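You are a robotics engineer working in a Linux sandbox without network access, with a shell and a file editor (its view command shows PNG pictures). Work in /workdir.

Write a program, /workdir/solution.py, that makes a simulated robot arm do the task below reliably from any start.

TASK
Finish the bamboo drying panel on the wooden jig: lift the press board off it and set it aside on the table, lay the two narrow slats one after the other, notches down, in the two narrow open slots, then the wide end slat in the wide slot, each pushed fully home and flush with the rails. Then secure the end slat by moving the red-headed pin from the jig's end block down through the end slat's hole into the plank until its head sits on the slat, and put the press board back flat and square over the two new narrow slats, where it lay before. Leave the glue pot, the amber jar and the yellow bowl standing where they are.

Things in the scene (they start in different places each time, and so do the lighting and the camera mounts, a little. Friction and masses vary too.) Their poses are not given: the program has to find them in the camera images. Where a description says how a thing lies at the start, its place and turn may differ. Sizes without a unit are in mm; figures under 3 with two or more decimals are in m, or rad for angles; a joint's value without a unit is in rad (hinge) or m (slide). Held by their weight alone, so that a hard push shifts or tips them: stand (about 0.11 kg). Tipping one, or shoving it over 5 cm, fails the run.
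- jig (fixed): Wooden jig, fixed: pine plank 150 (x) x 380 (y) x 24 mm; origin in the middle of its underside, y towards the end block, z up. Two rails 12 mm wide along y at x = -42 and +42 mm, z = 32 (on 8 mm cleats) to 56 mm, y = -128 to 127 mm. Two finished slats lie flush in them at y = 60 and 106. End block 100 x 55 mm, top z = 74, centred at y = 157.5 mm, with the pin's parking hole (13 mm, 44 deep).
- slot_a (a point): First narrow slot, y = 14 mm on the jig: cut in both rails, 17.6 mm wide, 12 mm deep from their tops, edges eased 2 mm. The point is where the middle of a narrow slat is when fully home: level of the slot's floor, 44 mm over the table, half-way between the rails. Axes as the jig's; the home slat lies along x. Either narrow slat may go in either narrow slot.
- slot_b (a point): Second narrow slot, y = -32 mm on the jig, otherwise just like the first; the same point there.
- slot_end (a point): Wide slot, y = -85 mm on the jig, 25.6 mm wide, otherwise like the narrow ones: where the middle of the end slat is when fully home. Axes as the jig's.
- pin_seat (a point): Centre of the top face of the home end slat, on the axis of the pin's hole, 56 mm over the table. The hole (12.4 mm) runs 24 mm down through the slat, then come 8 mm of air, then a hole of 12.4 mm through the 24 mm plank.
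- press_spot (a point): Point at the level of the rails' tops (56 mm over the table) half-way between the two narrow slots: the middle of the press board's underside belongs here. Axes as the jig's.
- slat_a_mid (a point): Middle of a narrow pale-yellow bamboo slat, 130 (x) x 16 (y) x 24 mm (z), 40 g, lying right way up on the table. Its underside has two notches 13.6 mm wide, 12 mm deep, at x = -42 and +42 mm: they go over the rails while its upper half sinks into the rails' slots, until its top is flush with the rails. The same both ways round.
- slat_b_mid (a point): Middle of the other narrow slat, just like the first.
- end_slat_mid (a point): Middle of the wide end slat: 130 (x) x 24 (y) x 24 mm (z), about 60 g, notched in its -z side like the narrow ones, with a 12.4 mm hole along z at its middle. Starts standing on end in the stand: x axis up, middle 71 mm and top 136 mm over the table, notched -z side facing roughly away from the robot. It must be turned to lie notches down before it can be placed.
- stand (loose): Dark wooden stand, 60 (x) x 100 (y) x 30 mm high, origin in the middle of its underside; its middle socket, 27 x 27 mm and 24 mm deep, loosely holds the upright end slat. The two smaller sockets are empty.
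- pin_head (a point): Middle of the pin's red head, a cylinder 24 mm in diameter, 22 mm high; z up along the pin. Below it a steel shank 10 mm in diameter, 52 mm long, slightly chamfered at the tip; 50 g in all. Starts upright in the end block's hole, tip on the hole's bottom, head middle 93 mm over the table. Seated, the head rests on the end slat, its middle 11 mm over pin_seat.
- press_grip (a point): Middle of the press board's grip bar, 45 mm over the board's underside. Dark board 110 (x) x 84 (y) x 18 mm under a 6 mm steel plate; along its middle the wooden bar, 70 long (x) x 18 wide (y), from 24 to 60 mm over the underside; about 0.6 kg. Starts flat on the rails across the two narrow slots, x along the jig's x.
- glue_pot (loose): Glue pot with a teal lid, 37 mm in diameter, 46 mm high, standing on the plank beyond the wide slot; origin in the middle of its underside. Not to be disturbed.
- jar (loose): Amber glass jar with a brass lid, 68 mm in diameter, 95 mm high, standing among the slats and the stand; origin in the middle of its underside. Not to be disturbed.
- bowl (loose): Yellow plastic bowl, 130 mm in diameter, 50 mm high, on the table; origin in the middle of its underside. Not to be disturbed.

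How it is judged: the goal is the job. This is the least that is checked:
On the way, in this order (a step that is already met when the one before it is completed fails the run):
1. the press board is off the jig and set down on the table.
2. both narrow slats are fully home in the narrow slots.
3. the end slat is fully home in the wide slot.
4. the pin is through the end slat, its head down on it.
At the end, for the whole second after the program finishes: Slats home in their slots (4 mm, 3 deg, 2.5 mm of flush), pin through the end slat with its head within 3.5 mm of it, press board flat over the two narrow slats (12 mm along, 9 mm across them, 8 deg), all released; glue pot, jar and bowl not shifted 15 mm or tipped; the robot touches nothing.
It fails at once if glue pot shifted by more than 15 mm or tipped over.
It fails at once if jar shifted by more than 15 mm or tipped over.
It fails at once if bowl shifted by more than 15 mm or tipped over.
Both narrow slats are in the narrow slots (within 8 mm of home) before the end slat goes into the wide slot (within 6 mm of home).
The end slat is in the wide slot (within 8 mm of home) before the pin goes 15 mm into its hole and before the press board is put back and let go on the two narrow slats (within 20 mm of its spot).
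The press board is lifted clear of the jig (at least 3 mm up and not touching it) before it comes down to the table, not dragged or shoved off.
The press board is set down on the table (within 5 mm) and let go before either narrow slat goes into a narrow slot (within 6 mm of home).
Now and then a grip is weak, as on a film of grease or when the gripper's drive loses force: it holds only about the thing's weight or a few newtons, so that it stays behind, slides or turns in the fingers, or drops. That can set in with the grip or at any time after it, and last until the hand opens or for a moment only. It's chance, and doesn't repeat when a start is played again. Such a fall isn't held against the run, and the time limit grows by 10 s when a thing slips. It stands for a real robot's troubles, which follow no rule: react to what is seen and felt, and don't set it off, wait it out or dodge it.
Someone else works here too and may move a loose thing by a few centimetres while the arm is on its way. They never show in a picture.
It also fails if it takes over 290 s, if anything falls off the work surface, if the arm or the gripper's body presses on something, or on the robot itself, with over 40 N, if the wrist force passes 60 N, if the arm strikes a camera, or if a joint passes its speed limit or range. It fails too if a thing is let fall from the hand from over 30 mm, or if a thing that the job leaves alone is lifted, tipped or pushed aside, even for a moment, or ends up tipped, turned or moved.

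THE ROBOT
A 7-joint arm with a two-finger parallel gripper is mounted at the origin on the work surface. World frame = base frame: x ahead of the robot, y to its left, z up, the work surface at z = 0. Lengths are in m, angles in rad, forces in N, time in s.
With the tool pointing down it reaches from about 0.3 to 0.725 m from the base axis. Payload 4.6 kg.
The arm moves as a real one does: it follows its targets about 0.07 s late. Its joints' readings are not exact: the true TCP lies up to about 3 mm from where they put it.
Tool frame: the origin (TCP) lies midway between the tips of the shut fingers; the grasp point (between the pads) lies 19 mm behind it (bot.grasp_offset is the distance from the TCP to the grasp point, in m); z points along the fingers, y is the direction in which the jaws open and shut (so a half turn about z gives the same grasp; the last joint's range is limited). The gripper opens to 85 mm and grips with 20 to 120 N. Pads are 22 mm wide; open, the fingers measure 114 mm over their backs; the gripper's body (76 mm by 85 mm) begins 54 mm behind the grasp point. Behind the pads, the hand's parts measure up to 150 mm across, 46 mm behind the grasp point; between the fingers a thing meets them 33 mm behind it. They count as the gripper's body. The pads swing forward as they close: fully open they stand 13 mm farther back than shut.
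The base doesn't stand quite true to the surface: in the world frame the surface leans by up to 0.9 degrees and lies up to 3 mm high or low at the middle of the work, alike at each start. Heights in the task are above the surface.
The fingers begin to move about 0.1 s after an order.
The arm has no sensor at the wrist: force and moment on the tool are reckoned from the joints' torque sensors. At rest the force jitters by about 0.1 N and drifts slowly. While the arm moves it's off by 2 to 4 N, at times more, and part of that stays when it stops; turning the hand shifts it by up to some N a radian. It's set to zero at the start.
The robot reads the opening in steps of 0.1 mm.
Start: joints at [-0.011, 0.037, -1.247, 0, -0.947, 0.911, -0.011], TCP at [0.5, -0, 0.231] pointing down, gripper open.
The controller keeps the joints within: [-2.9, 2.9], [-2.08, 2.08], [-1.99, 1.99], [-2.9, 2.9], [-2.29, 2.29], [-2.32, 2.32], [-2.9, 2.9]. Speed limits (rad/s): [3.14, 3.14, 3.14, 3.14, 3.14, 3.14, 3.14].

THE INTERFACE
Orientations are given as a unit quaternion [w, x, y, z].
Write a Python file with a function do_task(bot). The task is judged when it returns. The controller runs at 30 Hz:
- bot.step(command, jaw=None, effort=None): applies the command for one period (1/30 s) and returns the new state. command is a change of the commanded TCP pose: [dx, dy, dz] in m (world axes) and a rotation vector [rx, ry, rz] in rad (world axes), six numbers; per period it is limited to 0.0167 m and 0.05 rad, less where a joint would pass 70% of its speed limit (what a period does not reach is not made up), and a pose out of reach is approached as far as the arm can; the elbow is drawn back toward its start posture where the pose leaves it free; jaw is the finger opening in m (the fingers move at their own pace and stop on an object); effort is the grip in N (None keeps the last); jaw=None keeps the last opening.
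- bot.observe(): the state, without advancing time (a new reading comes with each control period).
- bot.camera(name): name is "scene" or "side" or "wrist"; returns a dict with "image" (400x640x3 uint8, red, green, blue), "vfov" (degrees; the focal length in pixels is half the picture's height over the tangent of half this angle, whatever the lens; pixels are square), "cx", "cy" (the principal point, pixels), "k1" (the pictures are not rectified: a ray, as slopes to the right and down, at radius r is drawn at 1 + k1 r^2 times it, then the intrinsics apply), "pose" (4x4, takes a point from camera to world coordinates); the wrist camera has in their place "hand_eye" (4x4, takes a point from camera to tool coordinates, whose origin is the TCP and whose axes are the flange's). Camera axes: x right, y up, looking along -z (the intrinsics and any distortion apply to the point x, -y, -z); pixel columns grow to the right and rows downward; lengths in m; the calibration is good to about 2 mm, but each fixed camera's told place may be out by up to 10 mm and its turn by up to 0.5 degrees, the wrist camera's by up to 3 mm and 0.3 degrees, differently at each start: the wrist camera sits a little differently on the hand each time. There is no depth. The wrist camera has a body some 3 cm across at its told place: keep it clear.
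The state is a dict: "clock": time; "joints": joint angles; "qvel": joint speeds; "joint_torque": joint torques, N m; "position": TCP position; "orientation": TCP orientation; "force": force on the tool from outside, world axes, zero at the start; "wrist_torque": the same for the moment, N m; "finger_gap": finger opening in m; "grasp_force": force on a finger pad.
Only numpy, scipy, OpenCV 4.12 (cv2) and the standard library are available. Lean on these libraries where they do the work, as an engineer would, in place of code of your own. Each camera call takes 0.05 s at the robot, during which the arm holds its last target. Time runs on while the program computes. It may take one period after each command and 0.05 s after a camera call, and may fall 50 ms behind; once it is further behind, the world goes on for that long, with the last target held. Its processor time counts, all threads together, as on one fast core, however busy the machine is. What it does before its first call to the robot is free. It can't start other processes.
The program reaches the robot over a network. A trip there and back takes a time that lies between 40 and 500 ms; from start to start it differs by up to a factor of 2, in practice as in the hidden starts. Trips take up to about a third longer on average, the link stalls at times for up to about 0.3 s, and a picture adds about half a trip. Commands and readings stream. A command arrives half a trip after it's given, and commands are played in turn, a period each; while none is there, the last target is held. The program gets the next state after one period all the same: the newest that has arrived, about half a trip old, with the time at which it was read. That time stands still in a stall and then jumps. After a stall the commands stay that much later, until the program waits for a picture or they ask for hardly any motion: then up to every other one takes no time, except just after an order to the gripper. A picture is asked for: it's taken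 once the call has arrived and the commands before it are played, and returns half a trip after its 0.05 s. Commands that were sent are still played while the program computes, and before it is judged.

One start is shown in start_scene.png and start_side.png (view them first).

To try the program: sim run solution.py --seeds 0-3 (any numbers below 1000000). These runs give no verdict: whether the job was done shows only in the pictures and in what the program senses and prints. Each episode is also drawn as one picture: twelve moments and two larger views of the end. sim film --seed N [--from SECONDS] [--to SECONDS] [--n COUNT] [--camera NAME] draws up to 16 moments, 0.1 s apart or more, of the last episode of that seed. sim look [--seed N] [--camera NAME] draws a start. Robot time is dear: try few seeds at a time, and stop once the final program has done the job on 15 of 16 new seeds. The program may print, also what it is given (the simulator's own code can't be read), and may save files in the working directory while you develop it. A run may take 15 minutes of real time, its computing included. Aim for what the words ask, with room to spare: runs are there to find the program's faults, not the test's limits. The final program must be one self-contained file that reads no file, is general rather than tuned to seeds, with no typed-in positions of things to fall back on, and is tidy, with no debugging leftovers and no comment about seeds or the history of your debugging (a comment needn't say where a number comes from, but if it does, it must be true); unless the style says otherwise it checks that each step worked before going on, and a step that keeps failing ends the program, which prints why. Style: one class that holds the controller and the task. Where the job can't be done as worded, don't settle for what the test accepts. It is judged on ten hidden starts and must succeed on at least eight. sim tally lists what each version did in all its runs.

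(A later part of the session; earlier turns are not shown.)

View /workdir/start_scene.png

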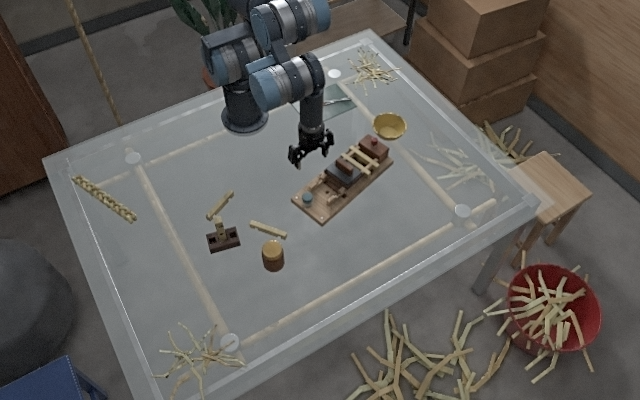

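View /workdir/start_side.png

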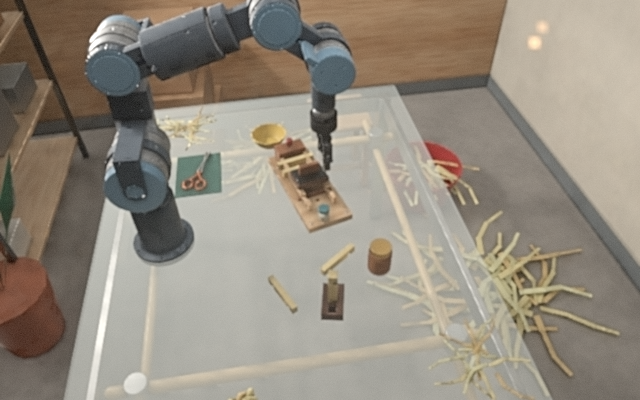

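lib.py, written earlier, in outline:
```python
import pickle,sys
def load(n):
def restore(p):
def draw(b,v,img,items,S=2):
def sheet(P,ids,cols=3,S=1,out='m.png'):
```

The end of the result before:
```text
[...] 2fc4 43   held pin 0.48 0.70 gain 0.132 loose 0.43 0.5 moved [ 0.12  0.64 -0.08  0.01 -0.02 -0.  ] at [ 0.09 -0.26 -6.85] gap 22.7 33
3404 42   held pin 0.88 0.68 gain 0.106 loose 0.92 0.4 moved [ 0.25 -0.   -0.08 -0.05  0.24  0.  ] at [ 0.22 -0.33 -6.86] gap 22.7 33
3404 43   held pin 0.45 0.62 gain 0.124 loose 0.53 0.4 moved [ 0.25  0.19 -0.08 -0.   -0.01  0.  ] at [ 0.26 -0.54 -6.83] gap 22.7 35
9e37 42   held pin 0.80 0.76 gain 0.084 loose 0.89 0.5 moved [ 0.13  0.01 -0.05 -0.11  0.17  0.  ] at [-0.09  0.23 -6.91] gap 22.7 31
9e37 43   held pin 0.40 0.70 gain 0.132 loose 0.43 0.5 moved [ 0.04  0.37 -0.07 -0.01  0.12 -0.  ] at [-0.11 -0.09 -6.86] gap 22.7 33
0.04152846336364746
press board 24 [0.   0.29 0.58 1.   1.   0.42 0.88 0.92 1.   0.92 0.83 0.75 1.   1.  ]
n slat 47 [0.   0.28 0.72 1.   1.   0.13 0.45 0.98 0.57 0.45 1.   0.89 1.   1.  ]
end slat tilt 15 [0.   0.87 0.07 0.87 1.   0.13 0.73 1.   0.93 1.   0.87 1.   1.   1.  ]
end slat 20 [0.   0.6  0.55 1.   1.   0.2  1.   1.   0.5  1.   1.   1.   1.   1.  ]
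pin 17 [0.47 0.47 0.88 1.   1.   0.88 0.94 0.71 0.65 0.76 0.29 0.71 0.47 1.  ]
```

```bash
cd /workdir; cat > t6.py <<'E'
from lib import *
np.set_printoptions(precision=2)
ims=[]
for n,i in (('4d8e',41),('4d8e',42),('2fc4',42),('3404',42),('9e37',42),('36d4',47)):
    p=load(n)[1][i];b,v=restore(p);t=b.tool_of(v)
    T,q=b.fit([v],PIN,t@b.in_hand,HELD,(6,3,2));H=inv(t)@T
    o=b.overlap([v],PIN,T);print(o,np.array([b.overlap([v],PIN,t@s@H) for s in SLIPS])-o)
    im=draw(b,v,p['c']['image'],[(PIN,T)],5)
    for m,c in((v.free,(255,0,255)),(np.uint8(b.mask(v,'red')),(255,255,0))):
        cv2.drawContours(im,cv2.findContours(cv2.resize(m,None,fx=5,fy=5,interpolation=0),cv2.RETR_LIST,1)[0],-1,c)
    ims.append(im[950:1600,1450:2000])
cv2.imwrite('m.png',np.vstack([np.hstack(ims[:3]),np.hstack(ims[3:])]))
E
python3 t6.py
```

View /workdir/m.png

```text
0.7836308 [-0.91 -0.44 -0.06 -0.52 -0.69 -0.86 -0.49 -0.58 -0.02 -0.05 -0.02 -0.13 -0.38 -0.46]
0.7089424 [-0.88 -0.25 -0.01 -0.46 -0.63 -0.84 -0.42 -0.56 -0.02 -0.01  0.1  -0.07 -0.29 -0.42]
0.70899916 [-1.01 -0.28 -0.02 -0.47 -0.63 -0.85 -0.43 -0.57 -0.02  0.05  0.11 -0.05 -0.25 -0.39]
0.6803244 [-0.79 -0.19 -0.01 -0.42 -0.62 -0.81 -0.38 -0.55 -0.03  0.02  0.11 -0.06 -0.2  -0.36]
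0.7580026 [-0.86 -0.47 -0.11 -0.43 -0.62 -0.83 -0.37 -0.54 -0.04  0.03  0.08 -0.05 -0.18 -0.37]
0.89790606 [-1.1  -0.78 -0.45 -0.5  -0.61 -0.85 -0.47 -0.53 -0.08 -0.19 -0.33 -0.12 -0.32 -0.37]
```

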